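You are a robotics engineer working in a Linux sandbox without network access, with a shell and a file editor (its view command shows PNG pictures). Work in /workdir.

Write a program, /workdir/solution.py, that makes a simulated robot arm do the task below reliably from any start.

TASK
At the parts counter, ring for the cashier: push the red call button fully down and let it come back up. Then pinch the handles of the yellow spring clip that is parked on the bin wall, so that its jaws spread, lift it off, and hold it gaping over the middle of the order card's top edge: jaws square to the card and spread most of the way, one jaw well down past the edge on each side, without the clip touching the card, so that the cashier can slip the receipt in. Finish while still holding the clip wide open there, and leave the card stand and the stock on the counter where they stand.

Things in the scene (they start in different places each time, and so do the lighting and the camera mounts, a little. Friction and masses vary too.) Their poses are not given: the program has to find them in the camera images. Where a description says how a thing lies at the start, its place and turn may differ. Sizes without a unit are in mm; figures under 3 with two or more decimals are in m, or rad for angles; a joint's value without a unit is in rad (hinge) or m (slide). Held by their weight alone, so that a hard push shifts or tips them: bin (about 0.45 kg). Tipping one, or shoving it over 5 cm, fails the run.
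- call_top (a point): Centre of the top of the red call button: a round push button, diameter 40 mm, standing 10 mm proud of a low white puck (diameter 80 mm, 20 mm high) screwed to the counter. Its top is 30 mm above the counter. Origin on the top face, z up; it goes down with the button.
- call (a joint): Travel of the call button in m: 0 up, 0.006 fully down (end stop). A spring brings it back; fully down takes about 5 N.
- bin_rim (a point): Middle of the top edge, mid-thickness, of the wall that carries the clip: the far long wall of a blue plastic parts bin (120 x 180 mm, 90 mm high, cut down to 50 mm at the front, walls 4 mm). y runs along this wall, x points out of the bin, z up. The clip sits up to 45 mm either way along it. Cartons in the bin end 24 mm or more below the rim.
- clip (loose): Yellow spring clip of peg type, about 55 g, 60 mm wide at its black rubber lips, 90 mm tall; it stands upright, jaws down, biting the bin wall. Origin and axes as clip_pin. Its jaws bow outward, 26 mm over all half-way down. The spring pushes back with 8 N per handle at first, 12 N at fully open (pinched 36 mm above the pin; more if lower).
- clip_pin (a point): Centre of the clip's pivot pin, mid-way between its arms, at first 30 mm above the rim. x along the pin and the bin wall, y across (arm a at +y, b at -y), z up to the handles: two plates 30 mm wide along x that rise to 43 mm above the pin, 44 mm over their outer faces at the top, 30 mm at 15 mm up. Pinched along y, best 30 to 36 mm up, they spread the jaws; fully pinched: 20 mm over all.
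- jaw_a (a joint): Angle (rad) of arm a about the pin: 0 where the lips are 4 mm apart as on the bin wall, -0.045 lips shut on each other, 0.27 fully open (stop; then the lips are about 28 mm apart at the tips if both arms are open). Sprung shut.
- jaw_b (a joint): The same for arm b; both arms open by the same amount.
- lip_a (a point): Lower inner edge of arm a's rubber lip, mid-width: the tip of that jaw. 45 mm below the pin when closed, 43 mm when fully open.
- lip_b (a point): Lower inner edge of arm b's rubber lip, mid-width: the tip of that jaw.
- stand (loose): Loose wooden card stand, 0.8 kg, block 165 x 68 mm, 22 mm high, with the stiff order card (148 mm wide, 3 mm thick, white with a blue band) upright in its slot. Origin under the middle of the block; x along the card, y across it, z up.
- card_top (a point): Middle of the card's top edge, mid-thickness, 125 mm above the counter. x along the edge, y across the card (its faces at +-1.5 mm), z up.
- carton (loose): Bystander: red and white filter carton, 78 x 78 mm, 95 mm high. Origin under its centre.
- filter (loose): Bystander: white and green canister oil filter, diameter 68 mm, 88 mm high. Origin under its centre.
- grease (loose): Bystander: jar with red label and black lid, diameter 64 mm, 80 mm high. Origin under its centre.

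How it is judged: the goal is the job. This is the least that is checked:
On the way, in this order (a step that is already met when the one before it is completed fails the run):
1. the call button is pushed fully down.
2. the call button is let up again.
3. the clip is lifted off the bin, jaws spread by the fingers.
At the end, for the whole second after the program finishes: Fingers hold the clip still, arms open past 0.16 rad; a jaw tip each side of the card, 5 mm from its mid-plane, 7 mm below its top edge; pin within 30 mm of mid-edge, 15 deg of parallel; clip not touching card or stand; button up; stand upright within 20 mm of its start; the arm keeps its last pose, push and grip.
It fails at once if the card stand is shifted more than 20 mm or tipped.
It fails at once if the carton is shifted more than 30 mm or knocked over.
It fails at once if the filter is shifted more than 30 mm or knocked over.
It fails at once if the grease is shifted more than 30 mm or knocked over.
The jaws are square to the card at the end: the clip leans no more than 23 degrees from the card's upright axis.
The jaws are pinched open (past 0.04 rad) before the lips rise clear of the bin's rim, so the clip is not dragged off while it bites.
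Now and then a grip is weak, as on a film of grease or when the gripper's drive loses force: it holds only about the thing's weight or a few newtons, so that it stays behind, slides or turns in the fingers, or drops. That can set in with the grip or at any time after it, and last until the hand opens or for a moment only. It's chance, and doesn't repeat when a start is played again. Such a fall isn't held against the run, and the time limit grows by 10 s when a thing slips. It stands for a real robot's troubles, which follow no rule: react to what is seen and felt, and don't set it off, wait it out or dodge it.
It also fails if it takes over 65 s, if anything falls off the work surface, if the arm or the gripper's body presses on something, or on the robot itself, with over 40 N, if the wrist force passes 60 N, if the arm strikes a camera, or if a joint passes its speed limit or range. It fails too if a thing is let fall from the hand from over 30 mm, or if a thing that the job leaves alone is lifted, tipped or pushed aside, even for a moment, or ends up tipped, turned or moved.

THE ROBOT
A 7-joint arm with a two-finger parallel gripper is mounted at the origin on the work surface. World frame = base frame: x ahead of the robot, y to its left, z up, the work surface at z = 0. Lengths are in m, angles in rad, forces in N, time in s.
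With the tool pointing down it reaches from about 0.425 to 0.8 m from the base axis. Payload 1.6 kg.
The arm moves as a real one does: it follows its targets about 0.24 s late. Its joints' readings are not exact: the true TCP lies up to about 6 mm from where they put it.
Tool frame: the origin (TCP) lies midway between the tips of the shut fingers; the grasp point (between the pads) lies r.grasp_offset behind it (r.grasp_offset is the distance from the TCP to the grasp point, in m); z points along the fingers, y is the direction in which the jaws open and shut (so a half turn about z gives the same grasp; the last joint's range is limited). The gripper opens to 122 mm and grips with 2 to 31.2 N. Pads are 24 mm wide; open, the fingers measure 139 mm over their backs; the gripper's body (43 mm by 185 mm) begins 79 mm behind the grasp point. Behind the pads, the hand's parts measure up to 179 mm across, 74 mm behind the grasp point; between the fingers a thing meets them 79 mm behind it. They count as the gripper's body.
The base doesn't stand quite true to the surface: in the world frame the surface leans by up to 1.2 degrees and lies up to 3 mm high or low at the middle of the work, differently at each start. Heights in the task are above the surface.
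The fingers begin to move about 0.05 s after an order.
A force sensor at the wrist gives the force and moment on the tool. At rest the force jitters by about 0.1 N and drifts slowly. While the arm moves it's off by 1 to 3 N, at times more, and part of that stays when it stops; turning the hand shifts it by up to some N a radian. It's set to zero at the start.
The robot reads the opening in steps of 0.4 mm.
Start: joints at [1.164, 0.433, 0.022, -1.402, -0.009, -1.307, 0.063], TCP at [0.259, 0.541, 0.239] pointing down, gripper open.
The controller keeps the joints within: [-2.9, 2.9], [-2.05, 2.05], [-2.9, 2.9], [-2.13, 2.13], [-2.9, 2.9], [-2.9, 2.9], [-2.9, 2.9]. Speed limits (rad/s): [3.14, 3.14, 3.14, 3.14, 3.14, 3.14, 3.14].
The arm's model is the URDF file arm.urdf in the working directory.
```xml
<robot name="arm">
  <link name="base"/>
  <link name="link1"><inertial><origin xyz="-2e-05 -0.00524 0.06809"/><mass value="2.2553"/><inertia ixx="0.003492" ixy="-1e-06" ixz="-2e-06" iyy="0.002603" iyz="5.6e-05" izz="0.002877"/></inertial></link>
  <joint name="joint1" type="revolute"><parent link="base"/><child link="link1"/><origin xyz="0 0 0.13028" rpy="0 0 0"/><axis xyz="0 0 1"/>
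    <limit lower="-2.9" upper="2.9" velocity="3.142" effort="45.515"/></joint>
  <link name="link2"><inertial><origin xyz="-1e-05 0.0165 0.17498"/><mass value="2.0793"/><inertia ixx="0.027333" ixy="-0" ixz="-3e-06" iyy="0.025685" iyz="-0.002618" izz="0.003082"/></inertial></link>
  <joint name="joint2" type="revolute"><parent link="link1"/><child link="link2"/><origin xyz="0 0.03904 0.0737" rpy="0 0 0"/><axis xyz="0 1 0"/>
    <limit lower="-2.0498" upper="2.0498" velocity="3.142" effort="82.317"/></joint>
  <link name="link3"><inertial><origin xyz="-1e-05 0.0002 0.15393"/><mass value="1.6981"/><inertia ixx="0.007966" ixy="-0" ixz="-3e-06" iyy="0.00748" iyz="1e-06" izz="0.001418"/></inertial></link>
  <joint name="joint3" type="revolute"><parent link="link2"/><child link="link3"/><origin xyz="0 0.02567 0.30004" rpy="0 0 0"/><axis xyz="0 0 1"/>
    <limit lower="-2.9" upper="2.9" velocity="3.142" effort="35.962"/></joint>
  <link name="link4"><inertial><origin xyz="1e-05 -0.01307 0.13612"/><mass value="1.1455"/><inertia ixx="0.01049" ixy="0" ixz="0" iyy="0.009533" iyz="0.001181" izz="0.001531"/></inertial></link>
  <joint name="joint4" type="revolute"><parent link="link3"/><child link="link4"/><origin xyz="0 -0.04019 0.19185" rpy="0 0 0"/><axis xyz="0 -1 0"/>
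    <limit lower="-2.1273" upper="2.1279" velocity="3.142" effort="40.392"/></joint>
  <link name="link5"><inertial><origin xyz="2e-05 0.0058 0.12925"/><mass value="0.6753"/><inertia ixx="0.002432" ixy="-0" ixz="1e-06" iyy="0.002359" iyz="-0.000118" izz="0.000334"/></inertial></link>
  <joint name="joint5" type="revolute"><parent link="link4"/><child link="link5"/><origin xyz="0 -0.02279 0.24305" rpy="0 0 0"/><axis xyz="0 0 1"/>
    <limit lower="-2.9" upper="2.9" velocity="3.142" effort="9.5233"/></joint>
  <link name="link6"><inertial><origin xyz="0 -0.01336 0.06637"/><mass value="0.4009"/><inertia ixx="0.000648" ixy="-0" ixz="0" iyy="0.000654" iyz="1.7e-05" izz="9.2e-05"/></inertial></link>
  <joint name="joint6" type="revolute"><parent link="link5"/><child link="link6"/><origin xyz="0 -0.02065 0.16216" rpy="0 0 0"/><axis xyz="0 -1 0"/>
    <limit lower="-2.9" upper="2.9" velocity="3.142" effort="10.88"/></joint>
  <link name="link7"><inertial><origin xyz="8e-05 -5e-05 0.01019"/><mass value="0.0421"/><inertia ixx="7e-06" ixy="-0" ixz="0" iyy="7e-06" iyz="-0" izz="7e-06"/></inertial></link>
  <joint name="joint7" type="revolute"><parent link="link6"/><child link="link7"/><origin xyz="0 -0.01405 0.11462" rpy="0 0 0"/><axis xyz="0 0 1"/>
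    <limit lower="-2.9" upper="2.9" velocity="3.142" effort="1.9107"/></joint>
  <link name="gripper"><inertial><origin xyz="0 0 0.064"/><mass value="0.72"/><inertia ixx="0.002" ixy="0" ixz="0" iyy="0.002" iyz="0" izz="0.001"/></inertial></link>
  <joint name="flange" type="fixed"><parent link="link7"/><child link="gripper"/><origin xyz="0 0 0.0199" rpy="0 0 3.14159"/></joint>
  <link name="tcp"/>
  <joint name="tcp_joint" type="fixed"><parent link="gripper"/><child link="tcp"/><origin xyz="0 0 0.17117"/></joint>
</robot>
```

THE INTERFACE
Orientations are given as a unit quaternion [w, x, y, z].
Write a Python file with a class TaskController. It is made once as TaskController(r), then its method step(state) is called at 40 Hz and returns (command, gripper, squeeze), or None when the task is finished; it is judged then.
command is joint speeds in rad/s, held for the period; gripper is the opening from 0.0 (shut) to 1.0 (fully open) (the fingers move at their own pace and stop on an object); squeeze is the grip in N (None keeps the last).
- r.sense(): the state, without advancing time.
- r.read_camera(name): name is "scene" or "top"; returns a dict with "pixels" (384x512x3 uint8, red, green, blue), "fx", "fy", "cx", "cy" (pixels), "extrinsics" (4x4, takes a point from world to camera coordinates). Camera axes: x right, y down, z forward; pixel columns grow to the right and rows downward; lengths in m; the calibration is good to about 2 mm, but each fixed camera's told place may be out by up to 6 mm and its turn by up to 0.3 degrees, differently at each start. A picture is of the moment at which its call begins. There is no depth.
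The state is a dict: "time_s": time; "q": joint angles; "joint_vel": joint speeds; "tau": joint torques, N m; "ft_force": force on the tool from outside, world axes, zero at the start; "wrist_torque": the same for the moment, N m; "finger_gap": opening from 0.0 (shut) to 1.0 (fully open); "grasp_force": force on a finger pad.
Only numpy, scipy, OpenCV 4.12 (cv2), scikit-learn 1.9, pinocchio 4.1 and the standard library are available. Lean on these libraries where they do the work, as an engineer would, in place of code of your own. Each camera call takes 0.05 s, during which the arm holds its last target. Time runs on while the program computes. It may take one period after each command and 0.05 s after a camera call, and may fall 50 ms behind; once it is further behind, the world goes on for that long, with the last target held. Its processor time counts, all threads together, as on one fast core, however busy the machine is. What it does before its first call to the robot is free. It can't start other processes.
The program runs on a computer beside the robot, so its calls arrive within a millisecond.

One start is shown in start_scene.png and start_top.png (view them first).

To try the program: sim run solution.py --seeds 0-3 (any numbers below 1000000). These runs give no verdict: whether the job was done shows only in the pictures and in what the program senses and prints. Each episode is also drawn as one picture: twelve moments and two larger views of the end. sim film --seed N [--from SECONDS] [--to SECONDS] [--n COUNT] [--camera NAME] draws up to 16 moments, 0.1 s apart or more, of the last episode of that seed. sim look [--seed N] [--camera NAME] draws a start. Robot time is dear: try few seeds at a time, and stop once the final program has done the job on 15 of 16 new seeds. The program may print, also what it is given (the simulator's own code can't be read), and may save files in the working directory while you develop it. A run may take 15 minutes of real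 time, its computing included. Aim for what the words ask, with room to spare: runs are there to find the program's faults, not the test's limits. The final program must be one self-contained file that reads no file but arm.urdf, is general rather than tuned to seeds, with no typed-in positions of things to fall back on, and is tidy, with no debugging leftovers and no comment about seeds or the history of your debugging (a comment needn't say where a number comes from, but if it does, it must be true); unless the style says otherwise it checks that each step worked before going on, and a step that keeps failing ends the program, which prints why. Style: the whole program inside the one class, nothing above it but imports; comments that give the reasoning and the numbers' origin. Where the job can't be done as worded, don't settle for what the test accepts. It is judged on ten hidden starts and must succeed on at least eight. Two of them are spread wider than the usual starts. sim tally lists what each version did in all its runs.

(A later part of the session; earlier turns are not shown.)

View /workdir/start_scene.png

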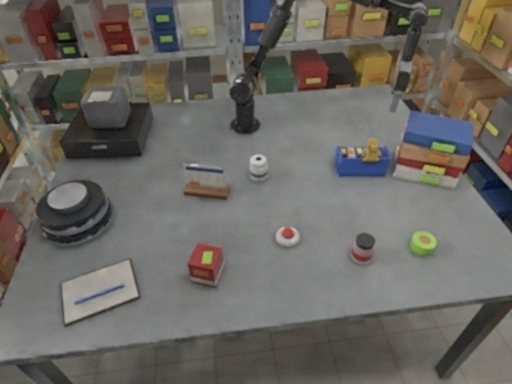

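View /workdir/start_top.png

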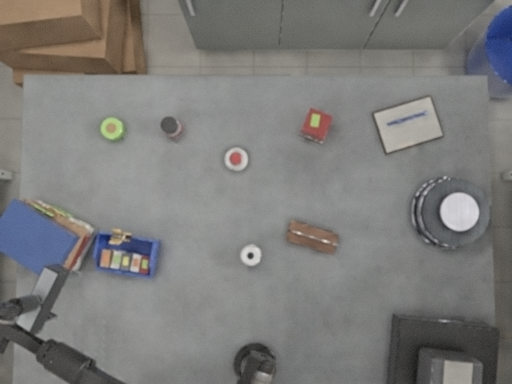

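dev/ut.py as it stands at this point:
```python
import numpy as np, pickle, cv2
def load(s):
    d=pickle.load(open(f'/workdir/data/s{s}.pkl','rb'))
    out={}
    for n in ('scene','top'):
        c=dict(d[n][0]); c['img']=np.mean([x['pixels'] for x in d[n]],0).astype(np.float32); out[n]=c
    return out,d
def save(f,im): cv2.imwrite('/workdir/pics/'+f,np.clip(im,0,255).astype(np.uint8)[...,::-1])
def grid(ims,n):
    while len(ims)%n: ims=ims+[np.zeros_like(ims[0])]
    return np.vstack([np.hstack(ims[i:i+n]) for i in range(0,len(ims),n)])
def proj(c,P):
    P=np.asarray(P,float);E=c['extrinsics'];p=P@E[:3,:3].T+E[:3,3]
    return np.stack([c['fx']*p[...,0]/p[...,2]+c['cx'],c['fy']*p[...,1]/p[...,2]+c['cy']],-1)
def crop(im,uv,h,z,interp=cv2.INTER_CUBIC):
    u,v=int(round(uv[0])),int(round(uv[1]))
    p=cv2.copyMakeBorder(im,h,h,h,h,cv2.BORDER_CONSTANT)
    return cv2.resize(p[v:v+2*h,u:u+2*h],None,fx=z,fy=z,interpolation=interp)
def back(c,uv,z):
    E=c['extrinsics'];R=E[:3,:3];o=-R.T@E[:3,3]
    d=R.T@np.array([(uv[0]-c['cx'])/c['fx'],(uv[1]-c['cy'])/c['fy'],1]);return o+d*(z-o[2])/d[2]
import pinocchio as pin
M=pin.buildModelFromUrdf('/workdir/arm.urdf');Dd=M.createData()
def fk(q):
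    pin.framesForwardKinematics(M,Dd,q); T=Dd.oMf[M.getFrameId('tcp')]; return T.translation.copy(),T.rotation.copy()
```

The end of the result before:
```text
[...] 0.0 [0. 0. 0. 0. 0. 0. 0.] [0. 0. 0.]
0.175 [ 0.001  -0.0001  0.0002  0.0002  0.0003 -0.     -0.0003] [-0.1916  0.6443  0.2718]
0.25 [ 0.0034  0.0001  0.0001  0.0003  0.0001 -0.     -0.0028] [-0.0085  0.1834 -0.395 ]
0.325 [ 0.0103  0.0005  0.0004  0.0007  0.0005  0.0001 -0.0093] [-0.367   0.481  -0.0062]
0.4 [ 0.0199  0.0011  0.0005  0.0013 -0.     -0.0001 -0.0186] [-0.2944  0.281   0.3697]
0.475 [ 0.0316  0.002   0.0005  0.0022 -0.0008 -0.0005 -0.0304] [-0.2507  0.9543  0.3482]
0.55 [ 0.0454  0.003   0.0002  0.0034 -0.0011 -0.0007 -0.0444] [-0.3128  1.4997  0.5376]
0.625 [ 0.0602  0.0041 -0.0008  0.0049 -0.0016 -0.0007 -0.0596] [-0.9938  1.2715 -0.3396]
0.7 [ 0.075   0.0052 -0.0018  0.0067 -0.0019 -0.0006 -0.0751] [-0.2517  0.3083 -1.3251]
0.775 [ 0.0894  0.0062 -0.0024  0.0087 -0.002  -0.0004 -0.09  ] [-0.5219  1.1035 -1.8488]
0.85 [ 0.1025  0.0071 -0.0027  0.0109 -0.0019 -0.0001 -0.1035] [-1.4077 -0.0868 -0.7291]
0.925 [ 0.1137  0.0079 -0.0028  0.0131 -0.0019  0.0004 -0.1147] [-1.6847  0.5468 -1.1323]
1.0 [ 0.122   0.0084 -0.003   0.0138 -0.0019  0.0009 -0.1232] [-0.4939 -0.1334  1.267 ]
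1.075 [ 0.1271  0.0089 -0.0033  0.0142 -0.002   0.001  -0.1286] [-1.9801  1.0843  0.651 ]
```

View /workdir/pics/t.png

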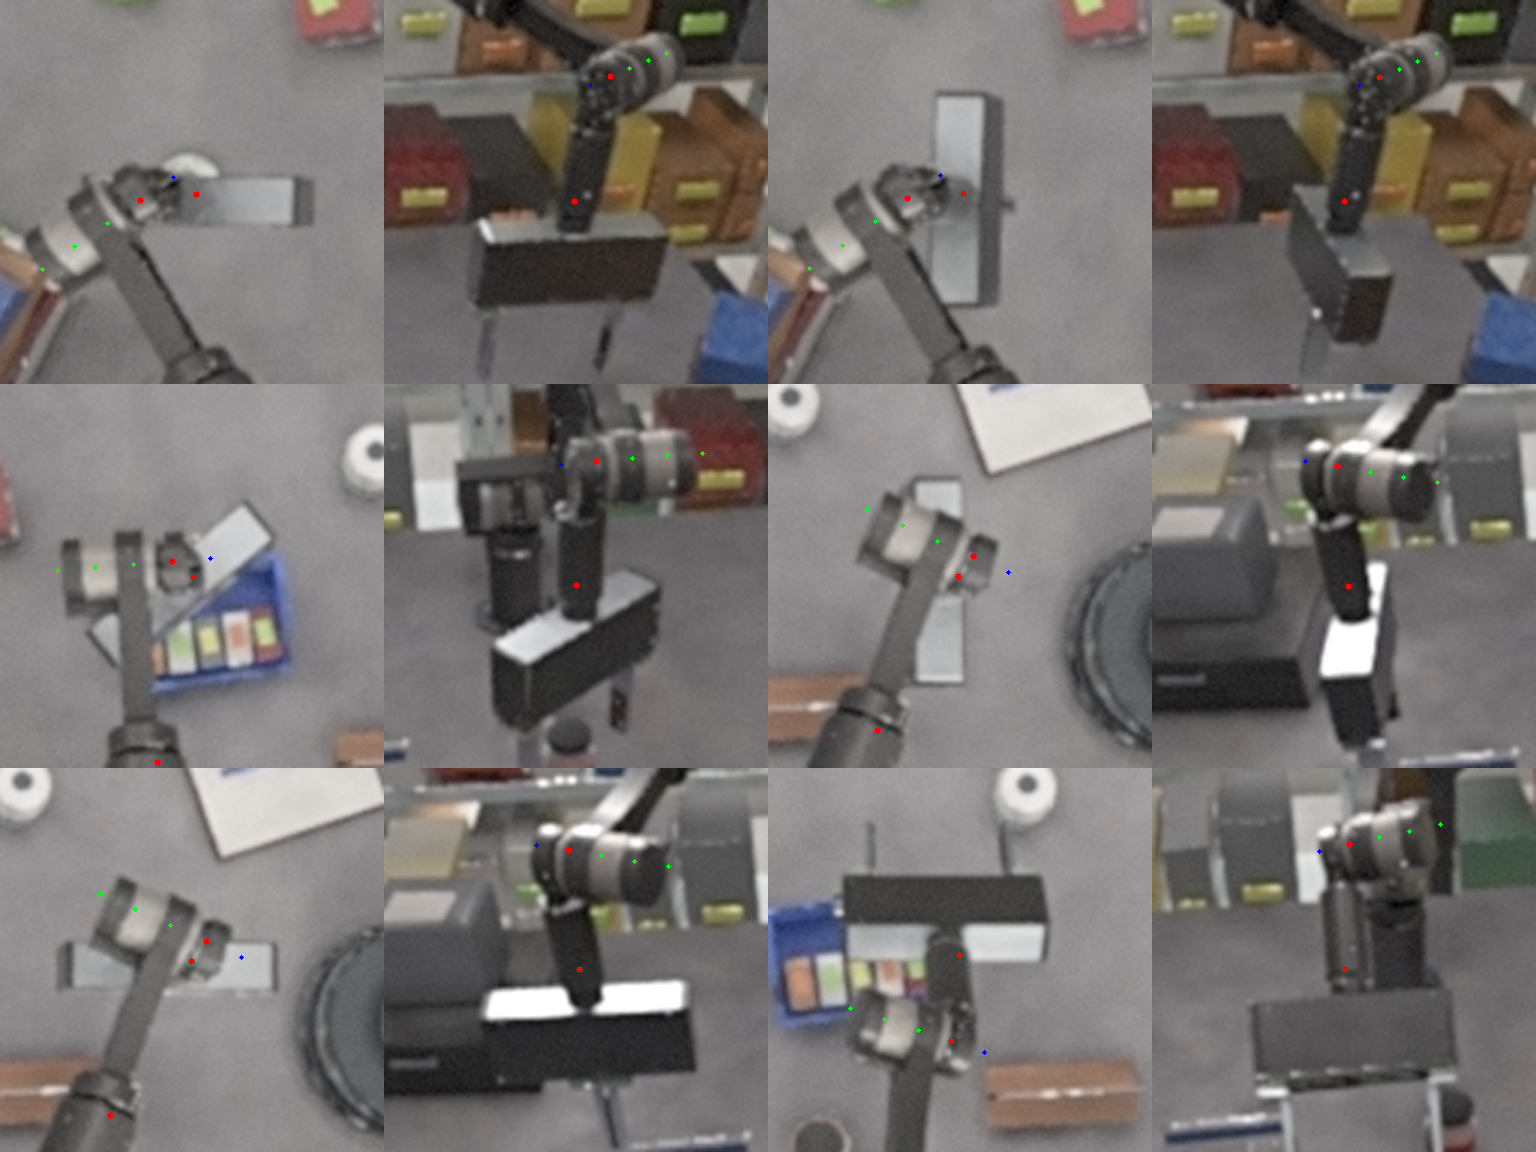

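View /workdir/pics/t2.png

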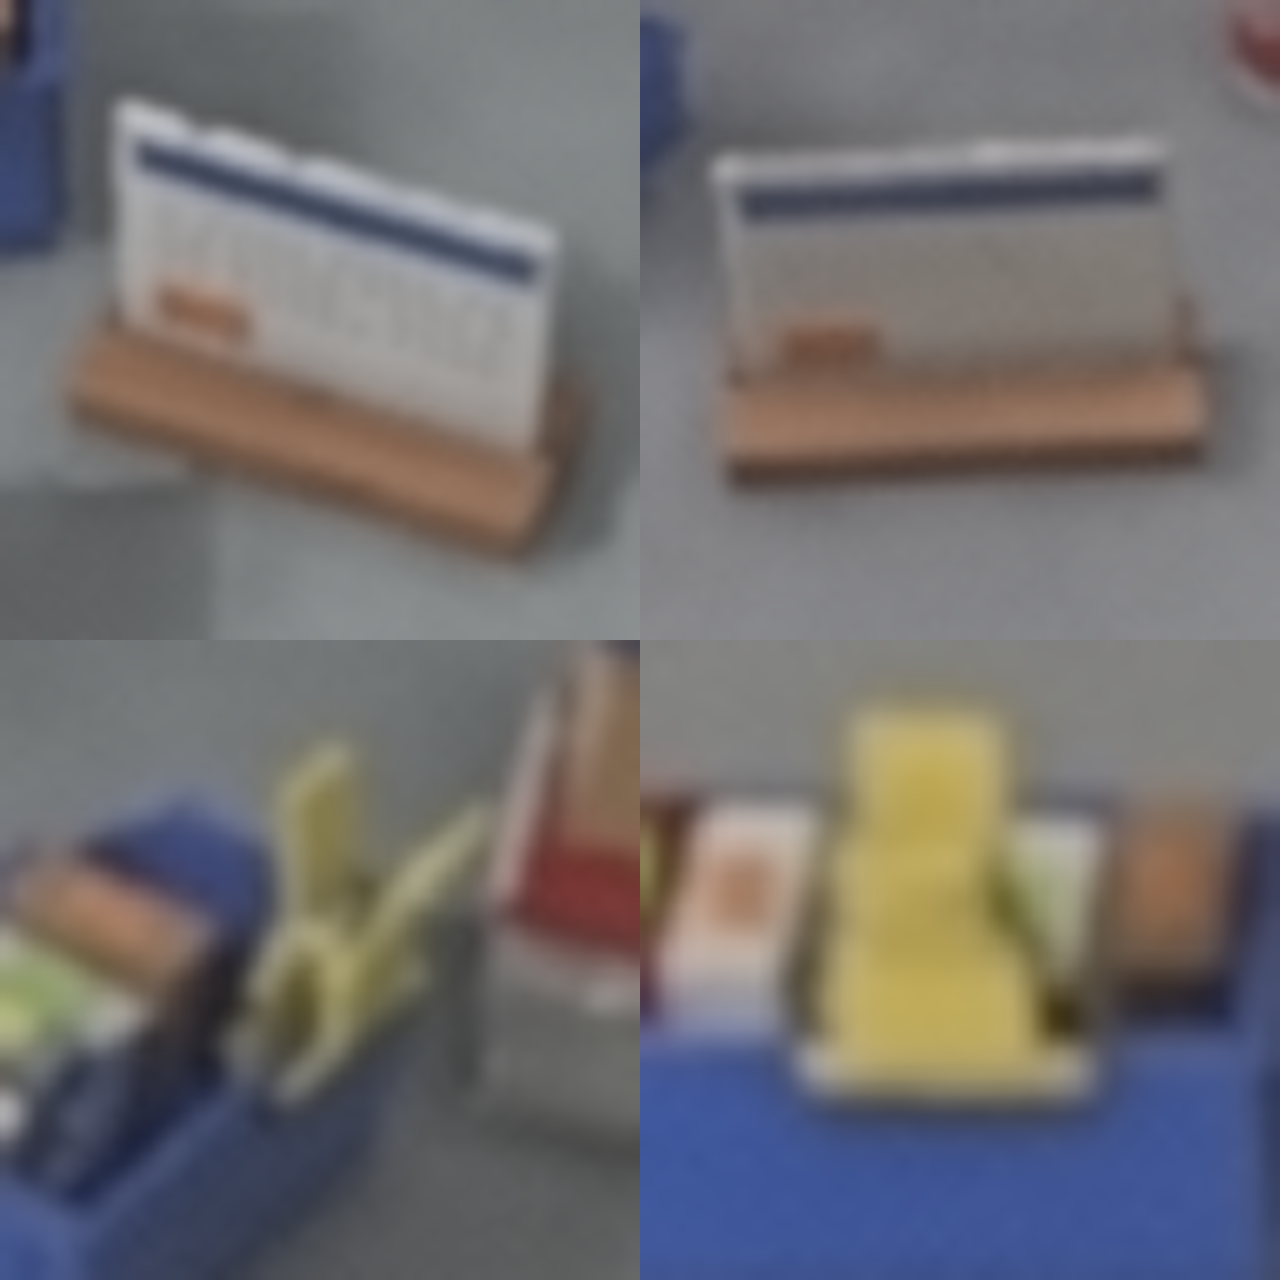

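```bash
cd /workdir/dev; cat > per.py <<'E'
import numpy as np, cv2, pinocchio as pin
from scipy.optimize import least_squares
class P:
    IGNORE=255
    HUES={'red':(0,18,.16),'brown':(33,22,.09),'yellow':(80,20,.13),'blue':(-108,30,.16)}
    @staticmethod
    def rot_z(a): return pin.rpy.rpyToMatrix(0.,0.,float(a))
    @staticmethod
    def project(cam,p):
        E=cam['extrinsics'];c=np.asarray(p)@E[:3,:3].T+E[:3,3]
        return c[...,:2]/c[...,2:]*[cam['fx'],cam['fy']]+[cam['cx'],cam['cy']]
    @staticmethod
    def eye(cam):
        E=cam['extrinsics'];return -E[:3,:3].T@E[:3,3]
    def colour(s,cam,name):
        img=cam['image']; mid=np.median(img[120:280,130:380].reshape(-1,3),0)
        r,g,b=np.moveaxis(img*(mid.mean()/mid),2,0); t=r+g+b+30
        x,y=(r-g)/t,(g-b)/t
        hue,width,full=s.HUES[name]
        off=(np.degrees(np.arctan2(y,x))-hue+180)%360-180
        return (np.minimum(np.hypot(x,y)/full,1)*np.exp(-(off/width)**4)).astype(np.float32)
    @staticmethod
    def box(lo,hi,labels):
        """faces -x +x -y +y -z +z"""
        out=[]
        for k in range(6):
            a,up=divmod(k,2);i,j=(a+1)%3,(a+2)%3
            q=np.zeros((4,3));q[:,a]=hi[a] if up else lo[a]
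            q[:,i]=lo[i],hi[i],hi[i],lo[i];q[:,j]=lo[j],lo[j],hi[j],hi[j]
            out.append((q if up else q[::-1],labels[k]))
        return out
    def stand_faces(s,b0=.101,b1=.117,bw=.068):
        f=s.box((-.0825,-.034,0),(.0825,.034,.022),(1,1,2,2,2,3))
        f+=s.box((-.074,-.0015,.022),(.074,.0015,.125),(4,4,5,5,5,6))
        f+=s.box((-bw,-.0016,b0),(bw,.0016,b1),[7]*6)[2:4]
        return [(q-[0,0,.125],l) for q,l in f]
    def bin_faces(s):
        f=s.box((-.118,-.09,-.09),(.002,.09,0),[1]*6)
        for q,l in f:
            q[(q[:,0]<-.1)&(q[:,2]>-.01),2]=-.04
        return f
    def hand_faces(s,z0=.0905,z1=.162,w=.0215,l=.0925):
        return s.box((-w,-l,-z1),(w,l,-z0),(1,1,2,2,3,3))
    def paint(s,cam,faces,p,R,corner,size,n):
        S=4;lab=np.zeros((size[1]*S,size[0]*S),np.uint8)
        for q,l in faces:
            uv=s.project(cam,q@R.T+p)
            if cv2.contourArea(uv.astype(np.float32),True)<0:
                cv2.fillConvexPoly(lab,np.round(((uv-corner+.5)*S-.5)*16).astype(np.int32),l,cv2.LINE_8,4)
        return np.dstack([cv2.resize(cv2.compare(lab,k,cv2.CMP_EQ),size,interpolation=cv2.INTER_AREA) for k in range(1,n+1)]).astype(np.float32)/255
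    def fit(s,cam,image,faces,p,R,reach=0,turn=False,hidden=None,behind=None,edges=True,axes=None):
        n=max(l for _,l in faces)
        uv=s.project(cam,np.vstack([q for q,_ in faces])@R.T+p)
        m=reach+8
        lo=np.maximum(np.floor(uv.min(0))-m,0).astype(int);hi=np.minimum(np.ceil(uv.max(0))+m,image.shape[1::-1]).astype(int)
        size=tuple(hi-lo);roi=np.s_[lo[1]:hi[1],lo[0]:hi[0]]
        pic=np.atleast_3d(image[roi])
        keep=np.ones(size[0]*size[1],np.float32) if hidden is None else 1-hidden[roi].ravel().astype(np.float32)
        E=cam['extrinsics'];px=(E[2,:3]@p+E[2,3])/cam['fx']
        if axes is None: axes=E[:2,:3]
        def pose(x): return p+px*x[:2]@axes, (s.rot_z(x[2]*.04)@R if turn else R)
        def band(a):
            if edges: a=a-np.atleast_3d(cv2.GaussianBlur(a,(0,0),2.5))
            return a.reshape(len(keep),-1)
        def misfit(x,w):
            cover=np.atleast_3d(cv2.GaussianBlur(s.paint(cam,faces,*pose(x),lo,size,n),(0,0),.8))
            y=pic if behind is None else pic-behind[roi]*(1-cover.sum(2,keepdims=True))
            A,y=band(cover),band(y)
            Aw=A*(w*w)[:,None]
            c=np.linalg.solve(Aw.T@A+1e-2*np.eye(n),Aw.T@y)
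            return y-A@c
        scale=8. if edges else .4
        cost=lambda r: keep@np.log1p((r*r).mean(1)/scale**2)
        x=np.zeros(3 if turn else 2)
        if reach:
            g=np.arange(-reach,reach+.1,1.5)
            c=[np.r_[a,b,x[2:]] for a in g for b in g]
            x=min(c,key=lambda x:cost(misfit(x,keep)))
        w=keep
        for it in range(10):
            r=misfit(x,w); w=keep/np.sqrt(1+(r*r).mean(1)/scale**2)
            r=misfit(x,w)
            J=np.stack([((misfit(x+d,w)-misfit(x-d,w))*w[:,None]).ravel()/.6 for d in .3*np.eye(len(x))],1)
            dx=np.clip(-np.linalg.lstsq(J,(r*w[:,None]).ravel(),rcond=None)[0]*1.3,-1.5,1.5);x=x+dx
            if np.abs(dx).max()<.02: break
        s.dbg=(pic,r.reshape(pic.shape),w.reshape(pic.shape[:2]),lo,it,cost(r),np.sqrt(np.diag(np.linalg.inv(J.T@J))*np.mean((r*w[:,None])**2)))
        return pose(x)
    def search(s,cam,score,z,template,yaws):
        h=.004;n=250
        g=np.stack(np.meshgrid(np.arange(0,1,h),np.arange(-.9,.9,h),indexing='ij'),-1)
        uv=s.project(cam,np.dstack([g,np.full(g.shape[:2],z)])).astype(np.float32)
        plan=cv2.remap(score,uv[...,0],uv[...,1],cv2.INTER_LINEAR)
        rad=np.hypot(g[...,0],g[...,1]);ok=(rad>.3)&(rad<.9)
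        t=np.stack(np.meshgrid(*[np.arange(-35,36)*h]*2,indexing='ij'),-1)
        best=(-1,)
        for a in yaws:
            inside,outside=template(*np.moveaxis(t@s.rot_z(a)[:2,:2],2,0))
            k=(inside/inside.sum()-outside/outside.sum()).astype(np.float32)
            m=cv2.filter2D(plan,-1,k,borderType=cv2.BORDER_CONSTANT)*ok
            i=np.unravel_index(m.argmax(),m.shape)
            if m[i]>best[0]: best=(m[i],np.r_[g[i],z],a)
        return best
    def rect(s,x,y,a,b): return (abs(x)<a)&(abs(y)<b)
    def arm_mask(s,cam,q):
        pin.forwardKinematics(s.model,s.data,q);X=s.data.oMi
        j5,j6,j7=X[5],X[6],X[7]
        parts=[(j7.act(np.array([0,0,.01])),j7.act(np.array([0,0,-.115])),.024),
               (j6.act(np.array([0,-.005,0])),j6.act(np.array([0,.07,0])),.034),
               (j6.act(np.array([0,.028,0])),j5.translation,.022)]
        m=np.zeros(cam['image'].shape[:2],np.uint8)
        for a,b,r in parts:
            uv=s.project(cam,np.array([a,b])).round().astype(int)
            cv2.line(m,tuple(uv[0]),tuple(uv[1]),1,int(2*r*cam['fx']/np.linalg.norm(a-s.eye(cam))+6))
        return m
E
cat >> ut.py <<'E'
def overlay(P,c,faces,p,R,h=40,z=6):
    uv0=proj(c,np.vstack([q for q,_ in faces]).mean(0)@R.T+p).round()
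    im=np.ascontiguousarray(np.clip(crop(c['image'],uv0,h,z),0,255).astype(np.uint8))
    for q,l in faces:
        uv=proj(c,q@R.T+p)
        if cv2.contourArea(uv.astype(np.float32),True)<0:
            cv2.polylines(im,[np.round(((uv-uv0+h+.5)*z-.5)*16).astype(np.int32)],True,(0,255,0),1,cv2.LINE_AA,4)
    return im
def miss(P,cams,ps):
    A=0;b=0;L=[]
    for c,p in zip(cams,ps):
        o=P.eye(c);d=(p-o)/np.linalg.norm(p-o);M=np.eye(3)-np.outer(d,d);A=A+M;b=b+M@o;L.append((o,d))
    n=np.cross(L[0][1],L[1][1]);n/=np.linalg.norm(n)
    return np.linalg.solve(A,b),(L[0][0]-L[1][0])@n
E
cat > t1.py <<'E'
from ut import *; from per import P; import time
np.set_printoptions(precision=1,suppress=True,linewidth=150)
cv2.setNumThreads(1)
p=P();ims=[];imb=[]
for s in range(12):
    c,_=load(s)
    for n in c:c[n]['image']=c[n]['img']
    top,sc=c['top'],c['scene'];t=time.time()
    br=p.colour(top,'brown');bl=p.colour(top,'blue');rd=p.colour(top,'red')
    S=p.search(top,br,.02,lambda x,y:(p.rect(x,y,.0825,.034),p.rect(x,y,.10,.052)&~p.rect(x,y,.0825,.034)),np.radians(np.arange(0,180,6)))
    B=p.search(top,bl,.06,lambda x,y:(p.rect(x,y,.06,.09)&~p.rect(x+.023,y,.027,.08),(p.rect(x,y,.08,.11)&~p.rect(x,y,.065,.095))|p.rect(x+.023,y,.022,.075)),np.radians(np.arange(0,360,6)))
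    print(s,S[0].round(2),B[0].round(2),time.time()-t)
    F=p.stand_faces();o=[]
    x,R=S[1]+[0,0,.105],p.rot_z(S[2])
    for cam,reach in((top,1.5),(sc,6)):
        x,R=p.fit(cam,cam['image'],F,x,R,reach,turn=True);o.append((x,np.degrees(np.arctan2(R[1,0],R[0,0]))));ims.append(overlay(p,cam,F,x,R,36,4));
    X,m=miss(p,(top,sc),[a[0] for a in o]);print('  stand',(X-[0,0,.125])*1e3,round(m*1e3,1),np.array([a[1] for a in o]))
    F=p.bin_faces();o=[];R=p.rot_z(B[2]);x=B[1]+R@[.058,0,.03]
    for cam,reach in((top,0),(sc,0)):
        bl=p.colour(cam,'blue')
        V=np.vstack([q for q,_ in F])
        for k in range(2):
            m=np.zeros(bl.shape,np.uint8);cv2.fillConvexPoly(m,cv2.convexHull(p.project(cam,V@R.T+x).round().astype(np.int32)),1)
            hid=cv2.erode(m,np.ones((7,7)))|cv2.dilate((p.colour(cam,'yellow')>.4).astype(np.uint8),np.ones((5,5)))
            x,R=p.fit(cam,bl,F,x,R,reach,turn=True,edges=False,hidden=hid)
        o.append((x,np.degrees(np.arctan2(R[1,0],R[0,0]))));imb.append(overlay(p,cam,F,x,R,36,4));
    X,m=miss(p,(top,sc),[a[0] for a in o]);print('  bin  ',(X-[0,0,.09])*1e3,round(m*1e3,1),np.array([a[1] for a in o]),time.time()-t)
save('t.png',grid(ims,6));save('t2.png',grid(imb,6))
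E
OMP_NUM_THREADS=1 python t1.py
```

View /workdir/pics/t.png

View /workdir/pics/t2.png

```text
0 0.62 0.57 0.485687255859375
  stand [643.7   1.   16.3] -0.7 [61.6 62.5]
  bin   [ 552.4 -170.8   10.9] 0.1 [-1.4 -1.2] 0.9949064254760742
1 0.6 0.63 0.46885013580322266
  stand [ 436.1 -241.1  -10.9] 11.7 [91.3 91.6]
  bin   [648.4  -2.9 -14.2] 7.1 [6.5 7.4] 0.8628227710723877
2 0.55 0.55 0.4462625980377197
  stand [693.1  22.8   9.6] -4.0 [130.2 131.3]
  bin   [544.7 300.7   6.2] 1.1 [-6.9 -5.9] 0.9555470943450928
3 0.46 0.55 0.4674975872039795
  stand [ 587.3 -343.2   -5.7] -5.9 [163.7 163.4]
  bin   [691.2  43.1  -3.1] -4.5 [-3. -1.] 0.9391734600067139
4 0.6 0.52 0.4666321277618408
  stand [593.3 -46.7   4.2] -0.2 [127.4 128.1]
  bin   [607.4 252.8   2.9] 9.2 [-40.7 -43.6] 1.1063616275787354
5 0.46 0.66 0.4779067039489746
  stand [556.1 297.   -3.2] -11.5 [164.8 165.9]
  bin   [ 585.4 -335.4   -6.5] 7.5 [-30.3 -31.6] 0.9260332584381104
6 0.62 0.42 0.4846162796020508
  stand [451.6 373.8   1.1] -3.4 [113.2 113.4]
  bin   [381.9 701.  123.5] 3.7 [149.7 160.4] 1.0097897052764893
7 0.5 0.58 0.48479580879211426
  stand [532.2 126.4   9.2] -5.6 [123.9 123.8]
  bin   [ 443.6 -249.3    0.3] -3.6 [-32.3 -32.3] 1.0559237003326416
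8 0.5 0.6 0.4860243797302246
  stand [ 585.7 -391.8   -7.5] -1.5 [35.6 35.7]
  bin   [517.1 423.3 -18.8] 6.3 [39.7 38.8] 1.042762041091919
9 0.42 0.47 0.4940211772918701
  stand [650.2 111.2   7.2] -0.1 [149.8 150.6]
  bin   [ 435.6 -364.4   -0.9] -3.0 [ 0.3 -2.3] 0.9390695095062256
10 0.63 0.54 0.4987773895263672
  stand [ 563.5 -118.4   -3.6] -4.6 [87.1 88. ]
  bin   [ 443.7 -359.8   -6.2] -2.0 [-38.1 -39.7] 0.9823081493377686
11 0.65 0.5 0.47130537033081055
  stand [ 511.6 -192.2   -5.3] 2.3 [146.4 146.2]
  bin   [435.2 364.3 -14.4] 10.7 [-29.8 -33.7] 1.0402569770812988
```

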